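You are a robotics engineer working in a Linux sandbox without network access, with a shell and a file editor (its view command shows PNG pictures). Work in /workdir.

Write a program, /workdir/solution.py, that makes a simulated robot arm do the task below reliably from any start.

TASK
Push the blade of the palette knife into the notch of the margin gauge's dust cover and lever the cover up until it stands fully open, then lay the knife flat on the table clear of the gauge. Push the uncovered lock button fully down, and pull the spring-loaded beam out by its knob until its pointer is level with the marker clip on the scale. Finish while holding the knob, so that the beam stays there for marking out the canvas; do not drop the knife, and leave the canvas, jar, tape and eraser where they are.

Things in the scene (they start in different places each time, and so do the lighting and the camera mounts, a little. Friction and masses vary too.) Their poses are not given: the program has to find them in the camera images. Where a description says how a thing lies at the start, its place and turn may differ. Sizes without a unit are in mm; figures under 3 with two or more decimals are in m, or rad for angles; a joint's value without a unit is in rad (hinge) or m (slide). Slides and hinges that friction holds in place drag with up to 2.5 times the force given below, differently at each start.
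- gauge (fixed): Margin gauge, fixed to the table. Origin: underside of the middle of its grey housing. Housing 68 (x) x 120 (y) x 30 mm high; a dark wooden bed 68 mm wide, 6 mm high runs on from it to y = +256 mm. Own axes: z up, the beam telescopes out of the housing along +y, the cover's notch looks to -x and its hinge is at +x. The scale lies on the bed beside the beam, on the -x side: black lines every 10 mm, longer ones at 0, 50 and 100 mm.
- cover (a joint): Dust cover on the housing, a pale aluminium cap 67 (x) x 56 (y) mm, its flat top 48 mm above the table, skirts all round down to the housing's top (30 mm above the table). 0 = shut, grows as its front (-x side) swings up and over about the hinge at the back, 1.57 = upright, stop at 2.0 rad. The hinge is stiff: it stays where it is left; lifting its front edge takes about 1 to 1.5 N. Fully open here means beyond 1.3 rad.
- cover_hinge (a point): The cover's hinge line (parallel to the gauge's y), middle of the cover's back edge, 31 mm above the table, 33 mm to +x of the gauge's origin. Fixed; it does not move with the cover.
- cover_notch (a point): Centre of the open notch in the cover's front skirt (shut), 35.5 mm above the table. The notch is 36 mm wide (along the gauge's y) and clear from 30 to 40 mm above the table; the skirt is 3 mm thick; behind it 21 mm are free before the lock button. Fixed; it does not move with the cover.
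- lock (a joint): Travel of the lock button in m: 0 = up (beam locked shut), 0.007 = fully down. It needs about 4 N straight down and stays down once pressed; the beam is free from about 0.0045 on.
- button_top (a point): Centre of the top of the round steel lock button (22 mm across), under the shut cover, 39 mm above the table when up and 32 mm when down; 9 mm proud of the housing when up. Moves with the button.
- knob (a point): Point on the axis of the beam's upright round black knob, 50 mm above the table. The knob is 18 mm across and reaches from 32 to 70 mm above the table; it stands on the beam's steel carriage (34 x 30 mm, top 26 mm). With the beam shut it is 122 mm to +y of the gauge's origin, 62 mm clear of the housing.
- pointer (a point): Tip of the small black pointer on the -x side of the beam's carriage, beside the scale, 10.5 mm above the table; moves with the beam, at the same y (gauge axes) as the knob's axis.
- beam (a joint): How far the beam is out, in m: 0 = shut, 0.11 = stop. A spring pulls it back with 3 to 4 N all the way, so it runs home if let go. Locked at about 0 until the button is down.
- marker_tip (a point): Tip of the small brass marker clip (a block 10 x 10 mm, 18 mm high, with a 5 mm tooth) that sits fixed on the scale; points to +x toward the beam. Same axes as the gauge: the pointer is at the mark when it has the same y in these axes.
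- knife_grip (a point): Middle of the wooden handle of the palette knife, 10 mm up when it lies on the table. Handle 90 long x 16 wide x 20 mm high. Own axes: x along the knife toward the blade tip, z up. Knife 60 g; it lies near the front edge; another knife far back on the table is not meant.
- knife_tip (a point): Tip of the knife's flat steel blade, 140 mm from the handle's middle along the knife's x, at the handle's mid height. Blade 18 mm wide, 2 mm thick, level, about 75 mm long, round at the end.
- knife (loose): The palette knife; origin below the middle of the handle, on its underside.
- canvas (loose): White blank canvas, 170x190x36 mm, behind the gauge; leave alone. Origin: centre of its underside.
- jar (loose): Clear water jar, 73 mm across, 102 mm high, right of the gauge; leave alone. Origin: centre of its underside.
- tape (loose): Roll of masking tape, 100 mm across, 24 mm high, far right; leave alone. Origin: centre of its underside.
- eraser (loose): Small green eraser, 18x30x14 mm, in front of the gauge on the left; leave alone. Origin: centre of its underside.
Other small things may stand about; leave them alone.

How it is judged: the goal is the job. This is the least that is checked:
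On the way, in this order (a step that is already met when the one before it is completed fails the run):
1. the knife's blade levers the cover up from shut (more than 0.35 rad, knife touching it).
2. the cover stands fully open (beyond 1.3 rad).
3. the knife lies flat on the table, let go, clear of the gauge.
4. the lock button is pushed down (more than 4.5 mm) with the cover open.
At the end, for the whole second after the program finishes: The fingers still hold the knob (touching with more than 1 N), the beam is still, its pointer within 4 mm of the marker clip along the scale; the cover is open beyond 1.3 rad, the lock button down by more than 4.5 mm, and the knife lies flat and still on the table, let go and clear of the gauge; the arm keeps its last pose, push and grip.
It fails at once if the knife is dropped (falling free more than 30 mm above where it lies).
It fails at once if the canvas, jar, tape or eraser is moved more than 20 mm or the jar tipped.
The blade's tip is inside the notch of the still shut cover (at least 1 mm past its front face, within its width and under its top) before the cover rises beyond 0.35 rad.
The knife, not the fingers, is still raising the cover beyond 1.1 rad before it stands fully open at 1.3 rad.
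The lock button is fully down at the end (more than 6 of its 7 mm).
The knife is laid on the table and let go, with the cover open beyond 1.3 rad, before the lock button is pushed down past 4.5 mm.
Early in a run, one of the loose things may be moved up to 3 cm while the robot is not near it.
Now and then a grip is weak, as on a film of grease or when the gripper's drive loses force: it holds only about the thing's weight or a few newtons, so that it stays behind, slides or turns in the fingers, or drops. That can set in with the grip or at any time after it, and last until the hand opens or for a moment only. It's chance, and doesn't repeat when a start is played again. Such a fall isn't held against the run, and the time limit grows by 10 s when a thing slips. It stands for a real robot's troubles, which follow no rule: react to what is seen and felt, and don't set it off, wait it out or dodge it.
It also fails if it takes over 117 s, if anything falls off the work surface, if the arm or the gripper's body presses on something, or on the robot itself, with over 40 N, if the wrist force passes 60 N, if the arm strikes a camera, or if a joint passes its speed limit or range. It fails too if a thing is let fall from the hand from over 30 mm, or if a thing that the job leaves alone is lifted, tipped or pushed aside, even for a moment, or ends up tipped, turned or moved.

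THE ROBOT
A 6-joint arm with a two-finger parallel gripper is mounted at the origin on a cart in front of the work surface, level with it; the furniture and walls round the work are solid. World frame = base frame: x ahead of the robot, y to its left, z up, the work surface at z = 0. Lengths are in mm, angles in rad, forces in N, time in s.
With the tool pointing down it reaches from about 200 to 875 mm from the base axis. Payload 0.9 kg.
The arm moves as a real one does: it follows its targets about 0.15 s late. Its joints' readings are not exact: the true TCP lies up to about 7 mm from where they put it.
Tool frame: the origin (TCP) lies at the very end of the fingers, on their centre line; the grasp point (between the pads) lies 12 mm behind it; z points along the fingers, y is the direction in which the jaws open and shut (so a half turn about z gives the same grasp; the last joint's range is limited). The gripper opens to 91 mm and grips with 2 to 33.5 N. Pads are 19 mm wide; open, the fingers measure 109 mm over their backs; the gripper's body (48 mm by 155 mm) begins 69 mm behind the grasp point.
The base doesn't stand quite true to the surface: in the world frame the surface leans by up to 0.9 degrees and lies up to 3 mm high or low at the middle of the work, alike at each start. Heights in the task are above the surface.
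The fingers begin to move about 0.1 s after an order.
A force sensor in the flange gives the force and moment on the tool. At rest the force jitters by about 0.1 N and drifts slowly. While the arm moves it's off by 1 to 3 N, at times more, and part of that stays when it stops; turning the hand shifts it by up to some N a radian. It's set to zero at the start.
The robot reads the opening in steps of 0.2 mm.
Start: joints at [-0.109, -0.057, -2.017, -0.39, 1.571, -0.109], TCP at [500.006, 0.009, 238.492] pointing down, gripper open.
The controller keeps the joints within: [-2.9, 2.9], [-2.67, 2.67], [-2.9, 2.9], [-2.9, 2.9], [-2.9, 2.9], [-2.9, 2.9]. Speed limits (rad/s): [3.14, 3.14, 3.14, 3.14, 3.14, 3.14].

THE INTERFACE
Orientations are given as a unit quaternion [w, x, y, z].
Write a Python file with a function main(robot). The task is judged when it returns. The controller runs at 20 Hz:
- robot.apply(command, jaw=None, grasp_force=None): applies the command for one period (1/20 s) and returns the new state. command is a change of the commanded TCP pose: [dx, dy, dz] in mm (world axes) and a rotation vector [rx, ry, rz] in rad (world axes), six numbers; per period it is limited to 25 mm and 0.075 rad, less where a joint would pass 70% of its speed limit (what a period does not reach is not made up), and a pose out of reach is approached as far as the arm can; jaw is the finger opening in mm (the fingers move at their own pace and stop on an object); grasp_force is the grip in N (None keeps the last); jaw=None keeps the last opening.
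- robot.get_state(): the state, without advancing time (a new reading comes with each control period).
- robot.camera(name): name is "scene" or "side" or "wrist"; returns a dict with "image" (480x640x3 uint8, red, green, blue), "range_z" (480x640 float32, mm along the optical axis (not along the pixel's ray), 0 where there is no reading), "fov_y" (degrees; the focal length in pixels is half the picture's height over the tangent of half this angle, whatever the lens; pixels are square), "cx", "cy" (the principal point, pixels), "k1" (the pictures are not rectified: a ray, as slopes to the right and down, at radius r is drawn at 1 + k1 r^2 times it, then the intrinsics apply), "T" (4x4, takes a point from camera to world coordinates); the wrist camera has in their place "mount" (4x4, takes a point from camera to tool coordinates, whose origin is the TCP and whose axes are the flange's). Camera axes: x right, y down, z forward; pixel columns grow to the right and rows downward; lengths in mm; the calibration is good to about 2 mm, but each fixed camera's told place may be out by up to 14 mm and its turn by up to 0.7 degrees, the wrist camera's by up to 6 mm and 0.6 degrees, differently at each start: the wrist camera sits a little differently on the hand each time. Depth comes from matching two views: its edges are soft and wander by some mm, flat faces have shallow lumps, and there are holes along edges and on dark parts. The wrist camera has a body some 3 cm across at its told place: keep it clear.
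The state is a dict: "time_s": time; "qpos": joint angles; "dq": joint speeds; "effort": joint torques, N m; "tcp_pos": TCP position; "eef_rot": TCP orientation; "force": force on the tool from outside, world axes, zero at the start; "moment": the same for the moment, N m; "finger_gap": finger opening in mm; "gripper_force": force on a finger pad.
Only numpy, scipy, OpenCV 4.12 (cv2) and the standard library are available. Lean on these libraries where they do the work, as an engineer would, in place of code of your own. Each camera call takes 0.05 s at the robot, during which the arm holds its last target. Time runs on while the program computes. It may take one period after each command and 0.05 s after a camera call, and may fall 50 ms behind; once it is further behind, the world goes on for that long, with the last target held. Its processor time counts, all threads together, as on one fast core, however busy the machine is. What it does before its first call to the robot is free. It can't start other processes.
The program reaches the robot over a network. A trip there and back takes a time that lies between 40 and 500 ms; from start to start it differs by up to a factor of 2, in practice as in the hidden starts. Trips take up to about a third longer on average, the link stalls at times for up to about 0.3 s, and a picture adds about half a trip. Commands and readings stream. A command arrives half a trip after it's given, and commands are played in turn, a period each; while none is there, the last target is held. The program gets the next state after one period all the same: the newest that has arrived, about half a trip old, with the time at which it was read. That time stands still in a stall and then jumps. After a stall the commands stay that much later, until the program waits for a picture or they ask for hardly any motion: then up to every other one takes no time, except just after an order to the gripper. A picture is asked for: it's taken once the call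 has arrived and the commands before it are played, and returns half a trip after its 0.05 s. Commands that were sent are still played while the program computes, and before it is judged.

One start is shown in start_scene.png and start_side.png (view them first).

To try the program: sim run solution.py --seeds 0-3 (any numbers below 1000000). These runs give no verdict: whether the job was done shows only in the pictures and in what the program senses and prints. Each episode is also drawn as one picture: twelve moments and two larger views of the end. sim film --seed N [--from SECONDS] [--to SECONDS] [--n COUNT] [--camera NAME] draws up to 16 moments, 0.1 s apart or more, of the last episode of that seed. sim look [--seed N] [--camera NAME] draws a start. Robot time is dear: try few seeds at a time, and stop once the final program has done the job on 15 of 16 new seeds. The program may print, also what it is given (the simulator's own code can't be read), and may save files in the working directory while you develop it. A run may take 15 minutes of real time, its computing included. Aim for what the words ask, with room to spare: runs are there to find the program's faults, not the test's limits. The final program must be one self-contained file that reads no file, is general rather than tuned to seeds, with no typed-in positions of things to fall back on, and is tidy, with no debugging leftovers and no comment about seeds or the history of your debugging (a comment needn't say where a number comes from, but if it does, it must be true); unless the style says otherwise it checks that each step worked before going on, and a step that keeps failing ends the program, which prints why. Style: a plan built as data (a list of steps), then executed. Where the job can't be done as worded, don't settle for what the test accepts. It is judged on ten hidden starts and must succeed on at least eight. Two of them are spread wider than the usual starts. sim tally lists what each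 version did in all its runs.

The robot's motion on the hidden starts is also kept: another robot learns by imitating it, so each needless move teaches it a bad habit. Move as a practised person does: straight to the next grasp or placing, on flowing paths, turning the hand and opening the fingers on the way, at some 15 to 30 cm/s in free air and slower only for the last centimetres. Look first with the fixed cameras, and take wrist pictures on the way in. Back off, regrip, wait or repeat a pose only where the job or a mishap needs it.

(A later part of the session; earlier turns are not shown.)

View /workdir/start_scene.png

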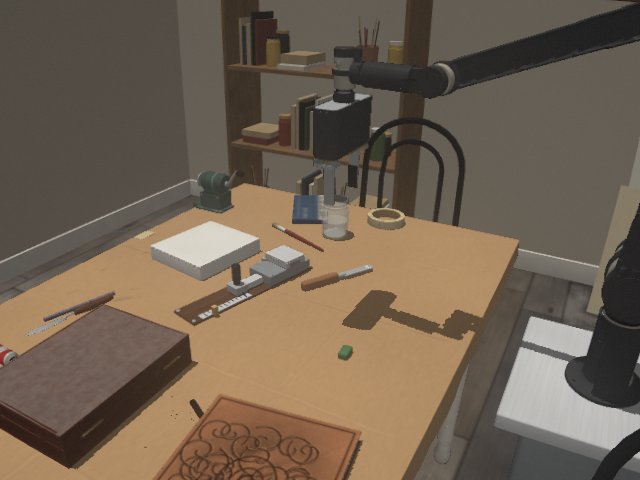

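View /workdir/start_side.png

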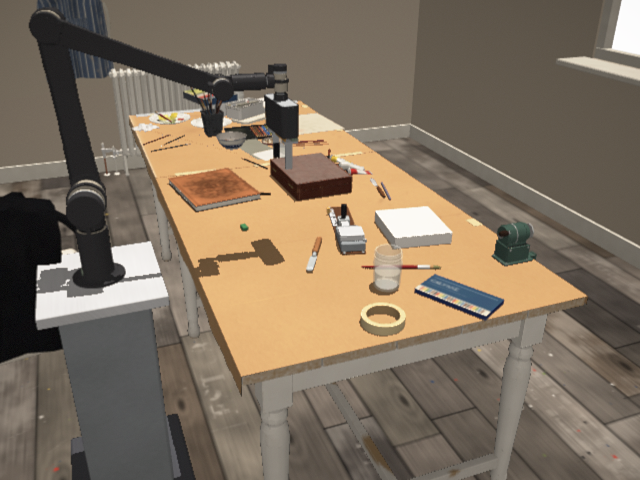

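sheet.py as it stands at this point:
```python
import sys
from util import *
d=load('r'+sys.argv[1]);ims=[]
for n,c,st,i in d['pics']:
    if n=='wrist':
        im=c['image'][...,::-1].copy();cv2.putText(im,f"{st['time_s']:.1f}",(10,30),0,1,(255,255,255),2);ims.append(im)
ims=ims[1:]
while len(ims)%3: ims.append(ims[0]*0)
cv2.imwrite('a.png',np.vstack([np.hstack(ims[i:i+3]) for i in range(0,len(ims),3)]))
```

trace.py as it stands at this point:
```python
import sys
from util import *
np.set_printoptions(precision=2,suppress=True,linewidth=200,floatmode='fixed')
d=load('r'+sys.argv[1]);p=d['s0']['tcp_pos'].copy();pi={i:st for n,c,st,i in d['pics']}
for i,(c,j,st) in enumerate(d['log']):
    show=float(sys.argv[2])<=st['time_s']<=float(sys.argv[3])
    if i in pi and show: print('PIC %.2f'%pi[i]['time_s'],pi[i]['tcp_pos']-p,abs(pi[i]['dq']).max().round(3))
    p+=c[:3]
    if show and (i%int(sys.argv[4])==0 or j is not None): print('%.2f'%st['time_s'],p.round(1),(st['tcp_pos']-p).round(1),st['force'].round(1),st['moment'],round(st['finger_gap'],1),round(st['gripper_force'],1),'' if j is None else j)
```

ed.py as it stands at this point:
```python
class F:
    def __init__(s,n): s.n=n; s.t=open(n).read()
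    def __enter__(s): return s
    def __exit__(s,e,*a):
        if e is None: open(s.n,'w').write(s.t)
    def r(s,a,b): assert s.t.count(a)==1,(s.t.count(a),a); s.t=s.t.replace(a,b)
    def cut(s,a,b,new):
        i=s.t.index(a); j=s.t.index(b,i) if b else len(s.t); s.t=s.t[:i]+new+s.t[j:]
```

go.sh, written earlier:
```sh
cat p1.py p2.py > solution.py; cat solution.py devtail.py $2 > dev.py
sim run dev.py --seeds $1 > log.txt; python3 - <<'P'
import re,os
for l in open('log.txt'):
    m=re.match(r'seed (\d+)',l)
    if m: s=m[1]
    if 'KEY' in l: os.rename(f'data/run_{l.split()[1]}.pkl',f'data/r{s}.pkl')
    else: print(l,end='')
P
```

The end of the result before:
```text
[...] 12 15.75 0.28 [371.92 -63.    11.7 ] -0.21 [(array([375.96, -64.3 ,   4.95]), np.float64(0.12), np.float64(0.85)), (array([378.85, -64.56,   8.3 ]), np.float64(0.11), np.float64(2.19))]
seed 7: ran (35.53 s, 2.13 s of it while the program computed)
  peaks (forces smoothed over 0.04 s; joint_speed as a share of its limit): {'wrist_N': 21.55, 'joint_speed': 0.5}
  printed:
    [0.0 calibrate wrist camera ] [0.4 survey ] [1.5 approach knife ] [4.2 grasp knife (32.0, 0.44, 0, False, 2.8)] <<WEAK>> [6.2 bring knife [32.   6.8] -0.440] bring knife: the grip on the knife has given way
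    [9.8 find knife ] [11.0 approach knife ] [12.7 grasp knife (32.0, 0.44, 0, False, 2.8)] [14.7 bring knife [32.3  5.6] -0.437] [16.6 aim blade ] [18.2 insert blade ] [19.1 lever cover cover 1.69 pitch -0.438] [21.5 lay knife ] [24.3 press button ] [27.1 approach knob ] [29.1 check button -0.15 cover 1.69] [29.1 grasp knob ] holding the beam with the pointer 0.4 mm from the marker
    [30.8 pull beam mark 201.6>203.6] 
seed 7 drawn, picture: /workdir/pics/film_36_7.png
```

```bash
cd /workdir; cat > h_side.py <<'E'
_done=[]
def _side(job):
    if _done: return _br(job)
    _done.append(1); a=job.arm
    a.follow([(raised(a.pose,70),200),(np.r_[430,-150,80,0,-0.0+job.grasp.lean,0],250)])
    base=a.pose.copy()
    for t in np.linspace(0,1,30):
        H=frame(base[:3]-[0,0,25*t],0,0,1.25*t)@frame([0,0,0],0,job.grasp.lean); y,p,r=Rotation.from_matrix(H[:3,:3]).as_euler('ZYX'); a.command(np.r_[H[:3,3],y,-p,r])
    a.hold(.4); a.release(); a.hold(.3); a.follow([(shifted(a.pose,[0,-60,20]),250),(raised(base,40),200)],blend=.2)
    raise StepFailed('harness dropped it')
_i=[s.name for s in PLAN].index('bring knife'); _s=PLAN[_i]; _br=_s.action
PLAN[_i]=Step(_s.name,_side,_s.retry_from,_s.recover,_s.when,_s.then)
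E
bash go.sh 13 h_side.py; python3 sheet.py 13
```

View /workdir/a.png

```text
seed 13: ran (41.2 s, 2.44 s of it while the program computed)
  peaks (forces smoothed over 0.04 s; joint_speed as a share of its limit): {'wrist_N': 2.36, 'joint_speed': 0.52}
  printed:
    [0.0 calibrate wrist camera ] [0.3 survey ] [1.2 approach knife ] [3.5 grasp knife (32.0, 0.44, 0, False, 2.8)] bring knife: harness dropped it
    [11.8 find knife ] [12.8 approach knife ] [14.2 grasp knife (20, 0.0, 0, False, 8.5)] [16.0 tip knife flat ] [19.6 approach knife ] [20.7 grasp knife (20, 0.0, 0, False, 8.5)] [22.7 tip knife flat ] [26.2 approach knife ] [27.5 grasp knife (20, 0.0, 0, False, 8.5)] [29.4 tip knife flat ] [33.0 approach knife ] [34.1 grasp knife (20, 0.0, 0, False, 8.5)] [36.0 tip knife flat ] giving up: 'tip knife flat' does not help
    
seed 13 drawn, picture: /workdir/pics/film_37_13.png
1 run
```

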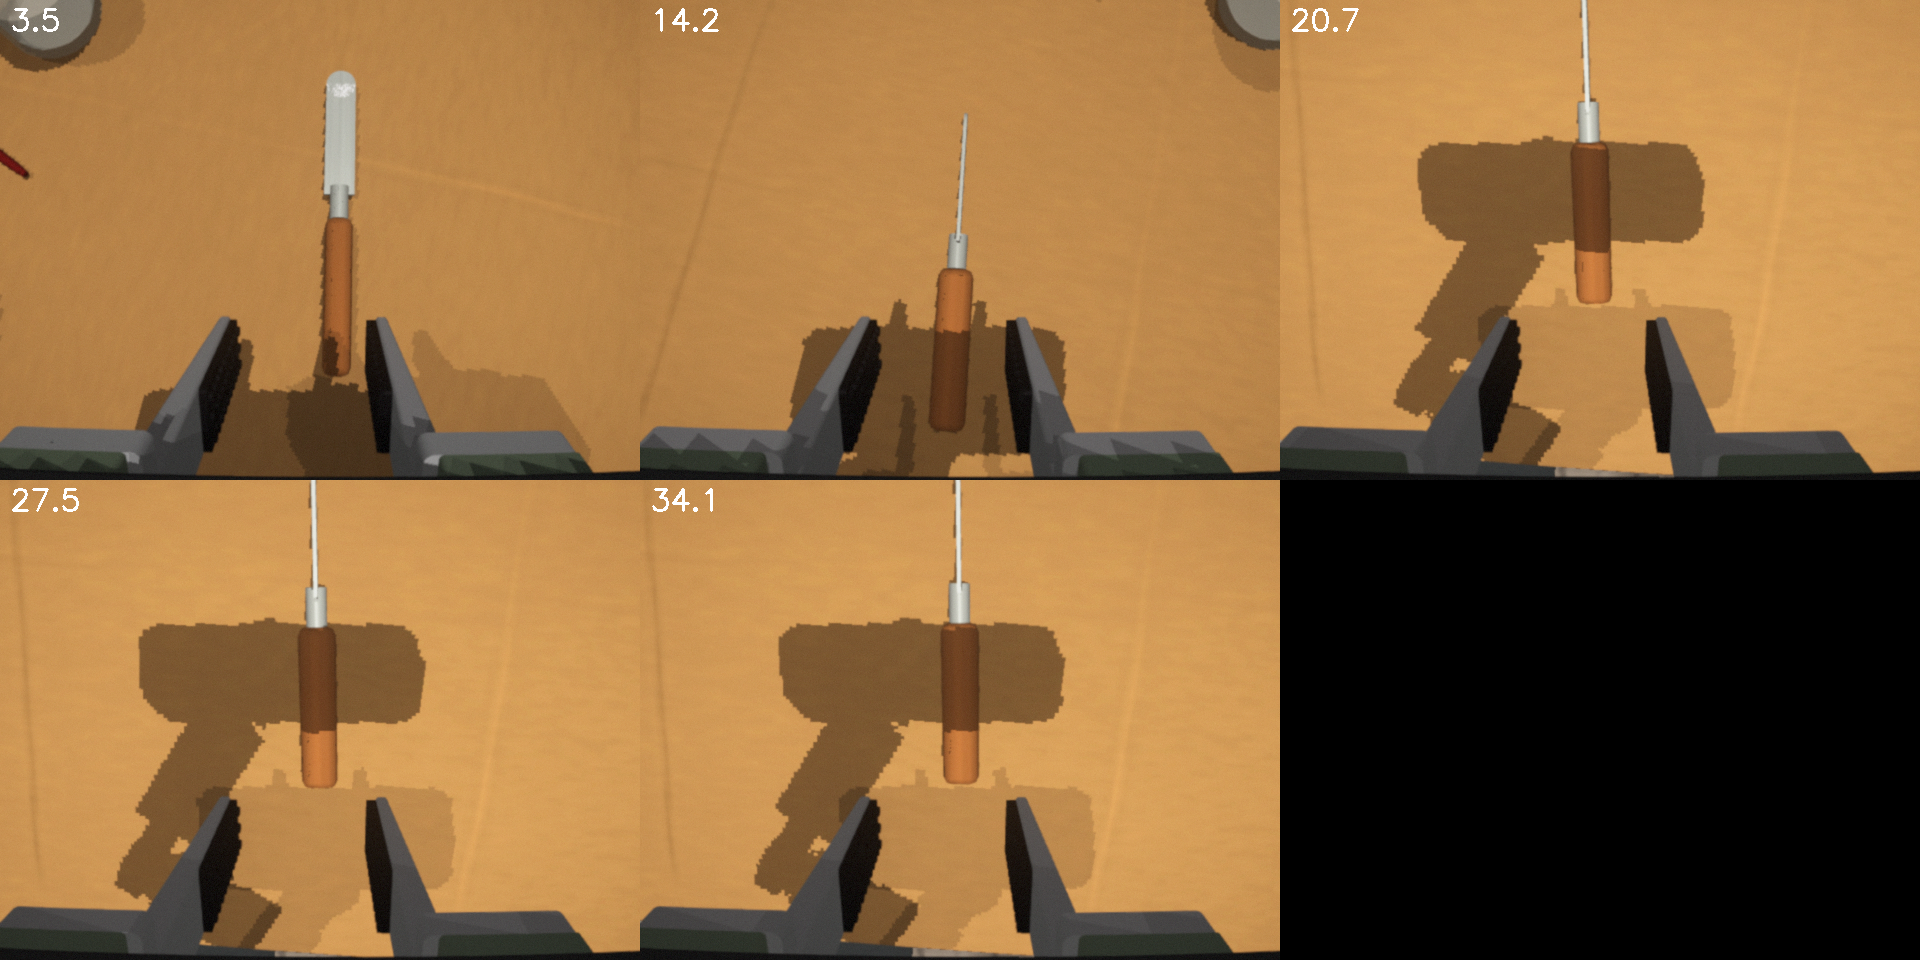

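```bash
cd /workdir; sim film --seed 13 --from 17.6 --to 19.3 --n 12 --camera wrist; cp $(ls -t pics/part* | head -1) a.png; python3 trace.py 13 15.8 19.3 3
```

View /workdir/a.png

```text
picture: /workdir/pics/part_1_13.png
15.86 [ 413.30 -156.10    4.60] [1.10 0.80 3.10] [1.20 0.70 0.20] [-0.00  0.01 -0.01] 34.9 0.0 
16.02 [ 413.30 -156.10    4.60] [1.30 1.00 3.00] [0.60 0.60 0.80] [ 0.00  0.04 -0.01] 19.7 33.5 
16.16 [ 413.30 -156.10    9.30] [ 1.40  1.00 -1.80] [ 0.60 -0.20  0.70] [-0.00  0.06  0.00] 19.7 33.5 
16.31 [ 413.30 -156.10   29.90] [  1.50   1.00 -22.30] [0.20 0.20 0.40] [-0.01  0.05  0.00] 19.7 33.5 
16.46 [ 413.30 -156.10   44.10] [  1.00   1.50 -35.80] [ 1.40  0.70 -1.10] [ 0.00 -0.01 -0.02] 19.7 33.5 
16.60 [ 413.30 -156.10   38.90] [  0.70   1.70 -18.70] [ 0.40  0.20 -1.50] [ 0.00 -0.00 -0.01] 19.7 33.5 
16.77 [ 413.30 -156.10   31.30] [ 2.90  0.10 10.60] [ 0.30 -1.30  1.50] [ 0.00 -0.00 -0.02] 19.7 33.5 
16.91 [ 413.30 -156.10   24.00] [ 4.10  1.10 20.60] [ 3.10 -0.00  2.20] [ 0.11  0.01 -0.02] 19.7 33.5 
17.05 [ 413.30 -156.10   17.70] [ 3.90  1.60 20.10] [ 1.30  2.40 -1.80] [ 0.26  0.01 -0.04] 19.7 33.5 
17.21 [ 413.30 -156.10   12.00] [ 4.00  3.10 17.40] [ 0.50  2.60 -0.60] [ 0.38  0.02 -0.05] 19.7 33.5 
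17.37 [ 413.30 -156.10    9.20] [ 3.30  3.90 13.00] [ 0.70  2.70 -2.30] [ 0.44  0.03 -0.06] 19.7 33.5 
17.51 [ 413.30 -156.10    9.10] [2.30 3.00 8.00] [ 0.40  1.90 -1.10] [ 0.45  0.03 -0.05] 19.7 33.5 24.0
17.66 [ 413.30 -156.10    9.10] [1.60 1.20 4.20] [ 0.50  2.70 -1.50] [ 0.48 -0.00 -0.06] 19.7 33.5 
17.81 [ 413.30 -155.40    9.10] [1.50 0.10 3.00] [ 0.20  1.60 -1.40] [ 0.41  0.01 -0.06] 20.2 0.0 
17.96 [ 413.00 -150.90    9.10] [ 2.00 -4.60  3.20] [ 0.10  1.90 -0.20] [ 0.34  0.01 -0.07] 23.8 0.1 
18.12 [ 412.70 -145.60    9.10] [ 2.50 -9.40  3.20] [ 0.20  1.80 -0.20] [ 0.34  0.02 -0.06] 23.9 0.1 
18.25 [ 412.30 -140.40    9.10] [  2.90 -11.90   2.50] [ 0.10  1.50 -0.70] [ 0.35  0.01 -0.05] 23.9 0.0 
18.40 [ 412.00 -135.10    9.10] [  2.70 -12.10   2.50] [-0.00  3.00 -0.90] [ 0.36  0.00 -0.05] 23.9 0.0 
18.56 [ 411.70 -129.90    9.10] [  2.50 -11.80   2.70] [ 0.30  1.40 -1.10] [ 0.37  0.00 -0.06] 23.9 0.0 
18.71 [ 411.40 -125.20   11.50] [  2.50 -11.20   0.40] [ 0.80  1.80 -1.30] [ 0.37 -0.00 -0.04] 23.9 0.0 
18.85 [ 411.30 -124.20   29.20] [  2.20  -7.40 -17.30] [ 0.80  1.60 -0.20] [ 0.35  0.01 -0.05] 23.9 0.0 
19.01 [ 411.30 -124.20   45.80] [  1.60  -2.00 -33.10] [ 0.70  1.40 -1.50] [ 0.38 -0.01 -0.03] 23.9 0.0 
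19.16 [ 411.30 -124.20   57.80] [  1.30   0.60 -34.60] [-0.00  3.10 -0.90] [ 0.37  0.01 -0.06] 23.9 0.0
```

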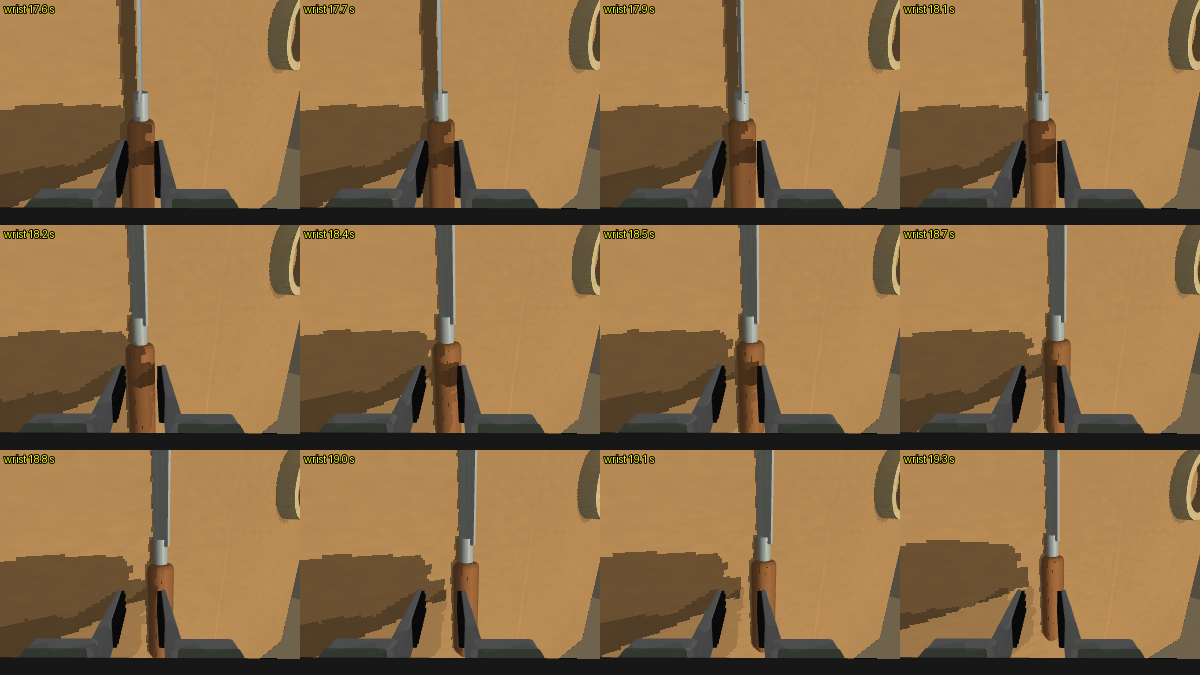

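```bash
cd /workdir; python3 - <<'E'
from ed import F
with F('p1.py') as f:
    f.r("TIPPING_ROLL = 0.68 ","TIPPING_ROLL = 0.8  ")
    f.r("PAD_LENGTH = 43.0\n","PAD_LENGTH = 43.0\nFINGERTIP_THICKNESS = 5.0\n")
with F('p2.py') as f:
    f.r("lift=8.5","lift=4.5")
    f.r("HANDLE_HEIGHT / 2 * np.sin(TIPPING_ROLL) - job.grasp.lift * (1 - np.cos(TIPPING_ROLL))","(HANDLE_HEIGHT / 2 + FINGERTIP_THICKNESS) * np.sin(TIPPING_ROLL) - job.grasp.lift")
    f.r("    arm.release(HANDLE_HEIGHT + 4)","    arm.hold(0.1)\n    arm.release(HANDLE_HEIGHT + 2)")
E
bash go.sh 13 h_side.py;  bash go.sh 14 h_side.py
```

```text
seed 13: ran (56.78 s, 3.12 s of it while the program computed)
  peaks (forces smoothed over 0.04 s; joint_speed as a share of its limit): {'wrist_N': 19.87, 'joint_speed': 0.68}
  printed:
    [0.0 calibrate wrist camera ] [0.3 survey ] [1.2 approach knife ] [3.4 grasp knife (32.0, 0.44, 0, False, 2.8)] bring knife: harness dropped it
    [11.8 find knife ] [12.7 approach knife ] [14.2 grasp knife (20, 0.0, 0, False, 4.5)] [16.0 tip knife flat ] [19.8 approach knife ] [21.0 grasp knife (20, 0.0, 0, False, 4.5)] [23.0 tip knife flat ] [26.9 approach knife ] [28.1 grasp knife (20, 0.0, 0, False, 4.5)] [29.9 tip knife flat ] [33.8 approach knife ] [35.0 grasp knife (32.0, 0.44, 0, False, 2.8)] [36.8 bring knife [27.3 16. ] -0.377] [38.4 aim blade ] [39.9 insert blade ] [40.8 lever cover cover 1.69 pitch -0.380] [43.0 lay knife ] [45.6 press button ] [49.0 approach knob ] [50.7 check button -0.07 cover 1.71] [50.7 grasp knob ] holding the beam with the pointer 0.1 mm from the marker
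    [52.4 pull beam mark 204.7>205.5] 
seed 13 drawn, picture: /workdir/pics/film_38_13.png
1 run
seed 14: ran (50.62 s, 2.85 s of it while the program computed)
  peaks (forces smoothed over 0.04 s; joint_speed as a share of its limit): {'wrist_N': 15.98, 'joint_speed': 0.69}
  printed:
    [0.0 calibrate wrist camera ] [0.3 survey ] [1.4 approach knife ] [4.2 grasp knife (32.0, 0.44, 0, False, 2.8)] bring knife: harness dropped it
    [13.1 find knife ] [14.2 approach knife ] [15.6 grasp knife (20, 0.0, 0, False, 4.5)] [17.5 tip knife flat ] [21.4 approach knife ] [22.7 grasp knife (20, 0.0, 0, False, 4.5)] [24.6 tip knife flat ] [28.5 approach knife ] [29.8 grasp knife (32.0, 0.44, 0, False, 2.8)] grasp knife: the fingers missed the handle
    [33.7 find knife ] [34.8 approach knife ] [36.2 grasp knife (20, 0.0, 0, False, 4.5)] [38.1 tip knife flat ] [42.0 approach knife ] [43.2 grasp knife (20, 0.0, 0, False, 4.5)] [45.2 tip knife flat ] giving up: 'tip knife flat' does not help
    
seed 14 drawn, picture: /workdir/pics/film_39_14.png
1 run
```

```bash
cd /workdir; sim film --seed 14 --from 19.4 --to 21.0 --n 16 --camera wrist; cp $(ls -t pics/part* | head -1) b.png; python3 trace.py 14 18.8 21 2; python3 sheet.py 14; cp a.png c.png; python3 sheet.py 13; python3 -c "
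import cv2,numpy as np;cv2.imwrite('a.png',cv2.resize(np.vstack([cv2.imread('c.png'),cv2.imread('a.png')[480:960]]),None,fx=.7,fy=.7))"
```

View /workdir/b.png

View /workdir/a.png

```text
picture: /workdir/pics/part_2_14.png
18.85 [ 416.30 -119.90   10.30] [ 2.90  2.10 19.10] [ 0.20  0.40 -0.10] [ 0.37 -0.00  0.02] 19.7 33.5 
18.94 [ 416.30 -119.90    8.20] [ 1.90  3.50 16.80] [ 0.30 -0.20 -2.30] [ 0.45  0.02 -0.00] 19.7 33.5 
19.04 [ 416.30 -119.90    7.70] [ 1.80  3.70 13.30] [ 0.30 -0.80 -1.60] [ 0.48  0.01 -0.01] 19.7 33.5 
19.14 [ 416.30 -119.90    7.70] [ 1.90  3.20 10.10] [-0.40  0.00  0.30] [ 0.48  0.00 -0.01] 19.7 33.5 
19.24 [ 416.30 -119.90    7.70] [1.90 2.20 6.90] [ 0.70 -0.20 -0.20] [0.50 0.00 0.00] 19.7 33.5 22.0
19.35 [ 416.30 -119.90    7.70] [1.50 1.00 4.20] [-0.30 -0.30 -0.00] [ 0.49  0.00 -0.01] 19.7 33.5 
19.43 [ 416.30 -119.90    7.70] [1.50 0.80 3.20] [0.10 0.10 0.20] [0.50 0.01 0.00] 19.7 33.5 
19.53 [ 416.30 -119.10    7.70] [ 1.50 -0.00  3.00] [0.00 0.10 0.10] [ 0.49  0.01 -0.01] 19.7 33.5 
19.64 [ 416.20 -116.40    7.70] [ 1.60 -3.10  3.30] [-1.00 -0.90  1.80] [ 0.26  0.08 -0.05] 21.0 0.6 
19.75 [ 416.20 -112.90    7.70] [ 1.70 -6.80  3.60] [-0.50 -1.00  1.90] [ 0.12  0.08 -0.07] 21.9 0.6 
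19.83 [ 416.20 -109.40    7.70] [  1.70 -10.30   3.70] [-0.60 -1.10  1.80] [ 0.11  0.07 -0.08] 21.9 0.6 
19.95 [ 416.10 -105.90    7.70] [  1.90 -13.20   3.60] [-0.30 -1.80  2.60] [-0.08  0.03 -0.02] 22.1 1.0 
20.05 [ 416.10 -102.40    7.70] [  1.80 -15.10   3.70] [ 0.10 -1.40  2.50] [-0.08 -0.01  0.02] 22.1 1.0 
20.15 [416.10 -98.90   7.70] [  1.80 -15.30   3.60] [-0.20 -2.30  2.40] [-0.12  0.01 -0.00] 22.1 1.1 
20.23 [416.00 -95.40   7.70] [  1.90 -16.00   3.50] [ 0.50 -2.80  2.80] [-0.18  0.00 -0.01] 22.1 1.2 
20.35 [416.00 -91.90   7.70] [  1.90 -14.80   3.40] [-0.10 -3.00  2.60] [-0.23 -0.00  0.02] 22.1 1.3 
20.45 [416.00 -88.90  10.10] [  1.80 -14.10   1.00] [-0.20 -2.40  2.60] [-0.27 -0.00  0.01] 22.1 1.4 
20.52 [416.00 -87.90  20.70] [  1.80 -12.40  -9.70] [-0.10 -2.30  2.90] [-0.29 -0.00 -0.00] 21.9 1.5 
20.65 [416.00 -87.90  34.20] [  1.70  -8.00 -23.30] [ 0.80 -2.80  3.20] [-0.33 -0.01 -0.00] 21.9 1.6 
20.75 [416.00 -87.90  43.40] [  1.70  -4.40 -32.50] [-0.00 -2.80  2.80] [-0.31 -0.02  0.02] 21.9 1.5 
20.85 [416.00 -87.90  50.20] [  1.30   0.30 -39.40] [ 0.90 -0.20 -0.10] [ 0.41 -0.02  0.04] 22.1 0.1 
20.94 [416.00 -87.90  57.00] [  1.30   3.10 -40.10] [ 0.70 -0.50 -1.10] [ 0.50  0.01 -0.01] 22.1 0.2
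```

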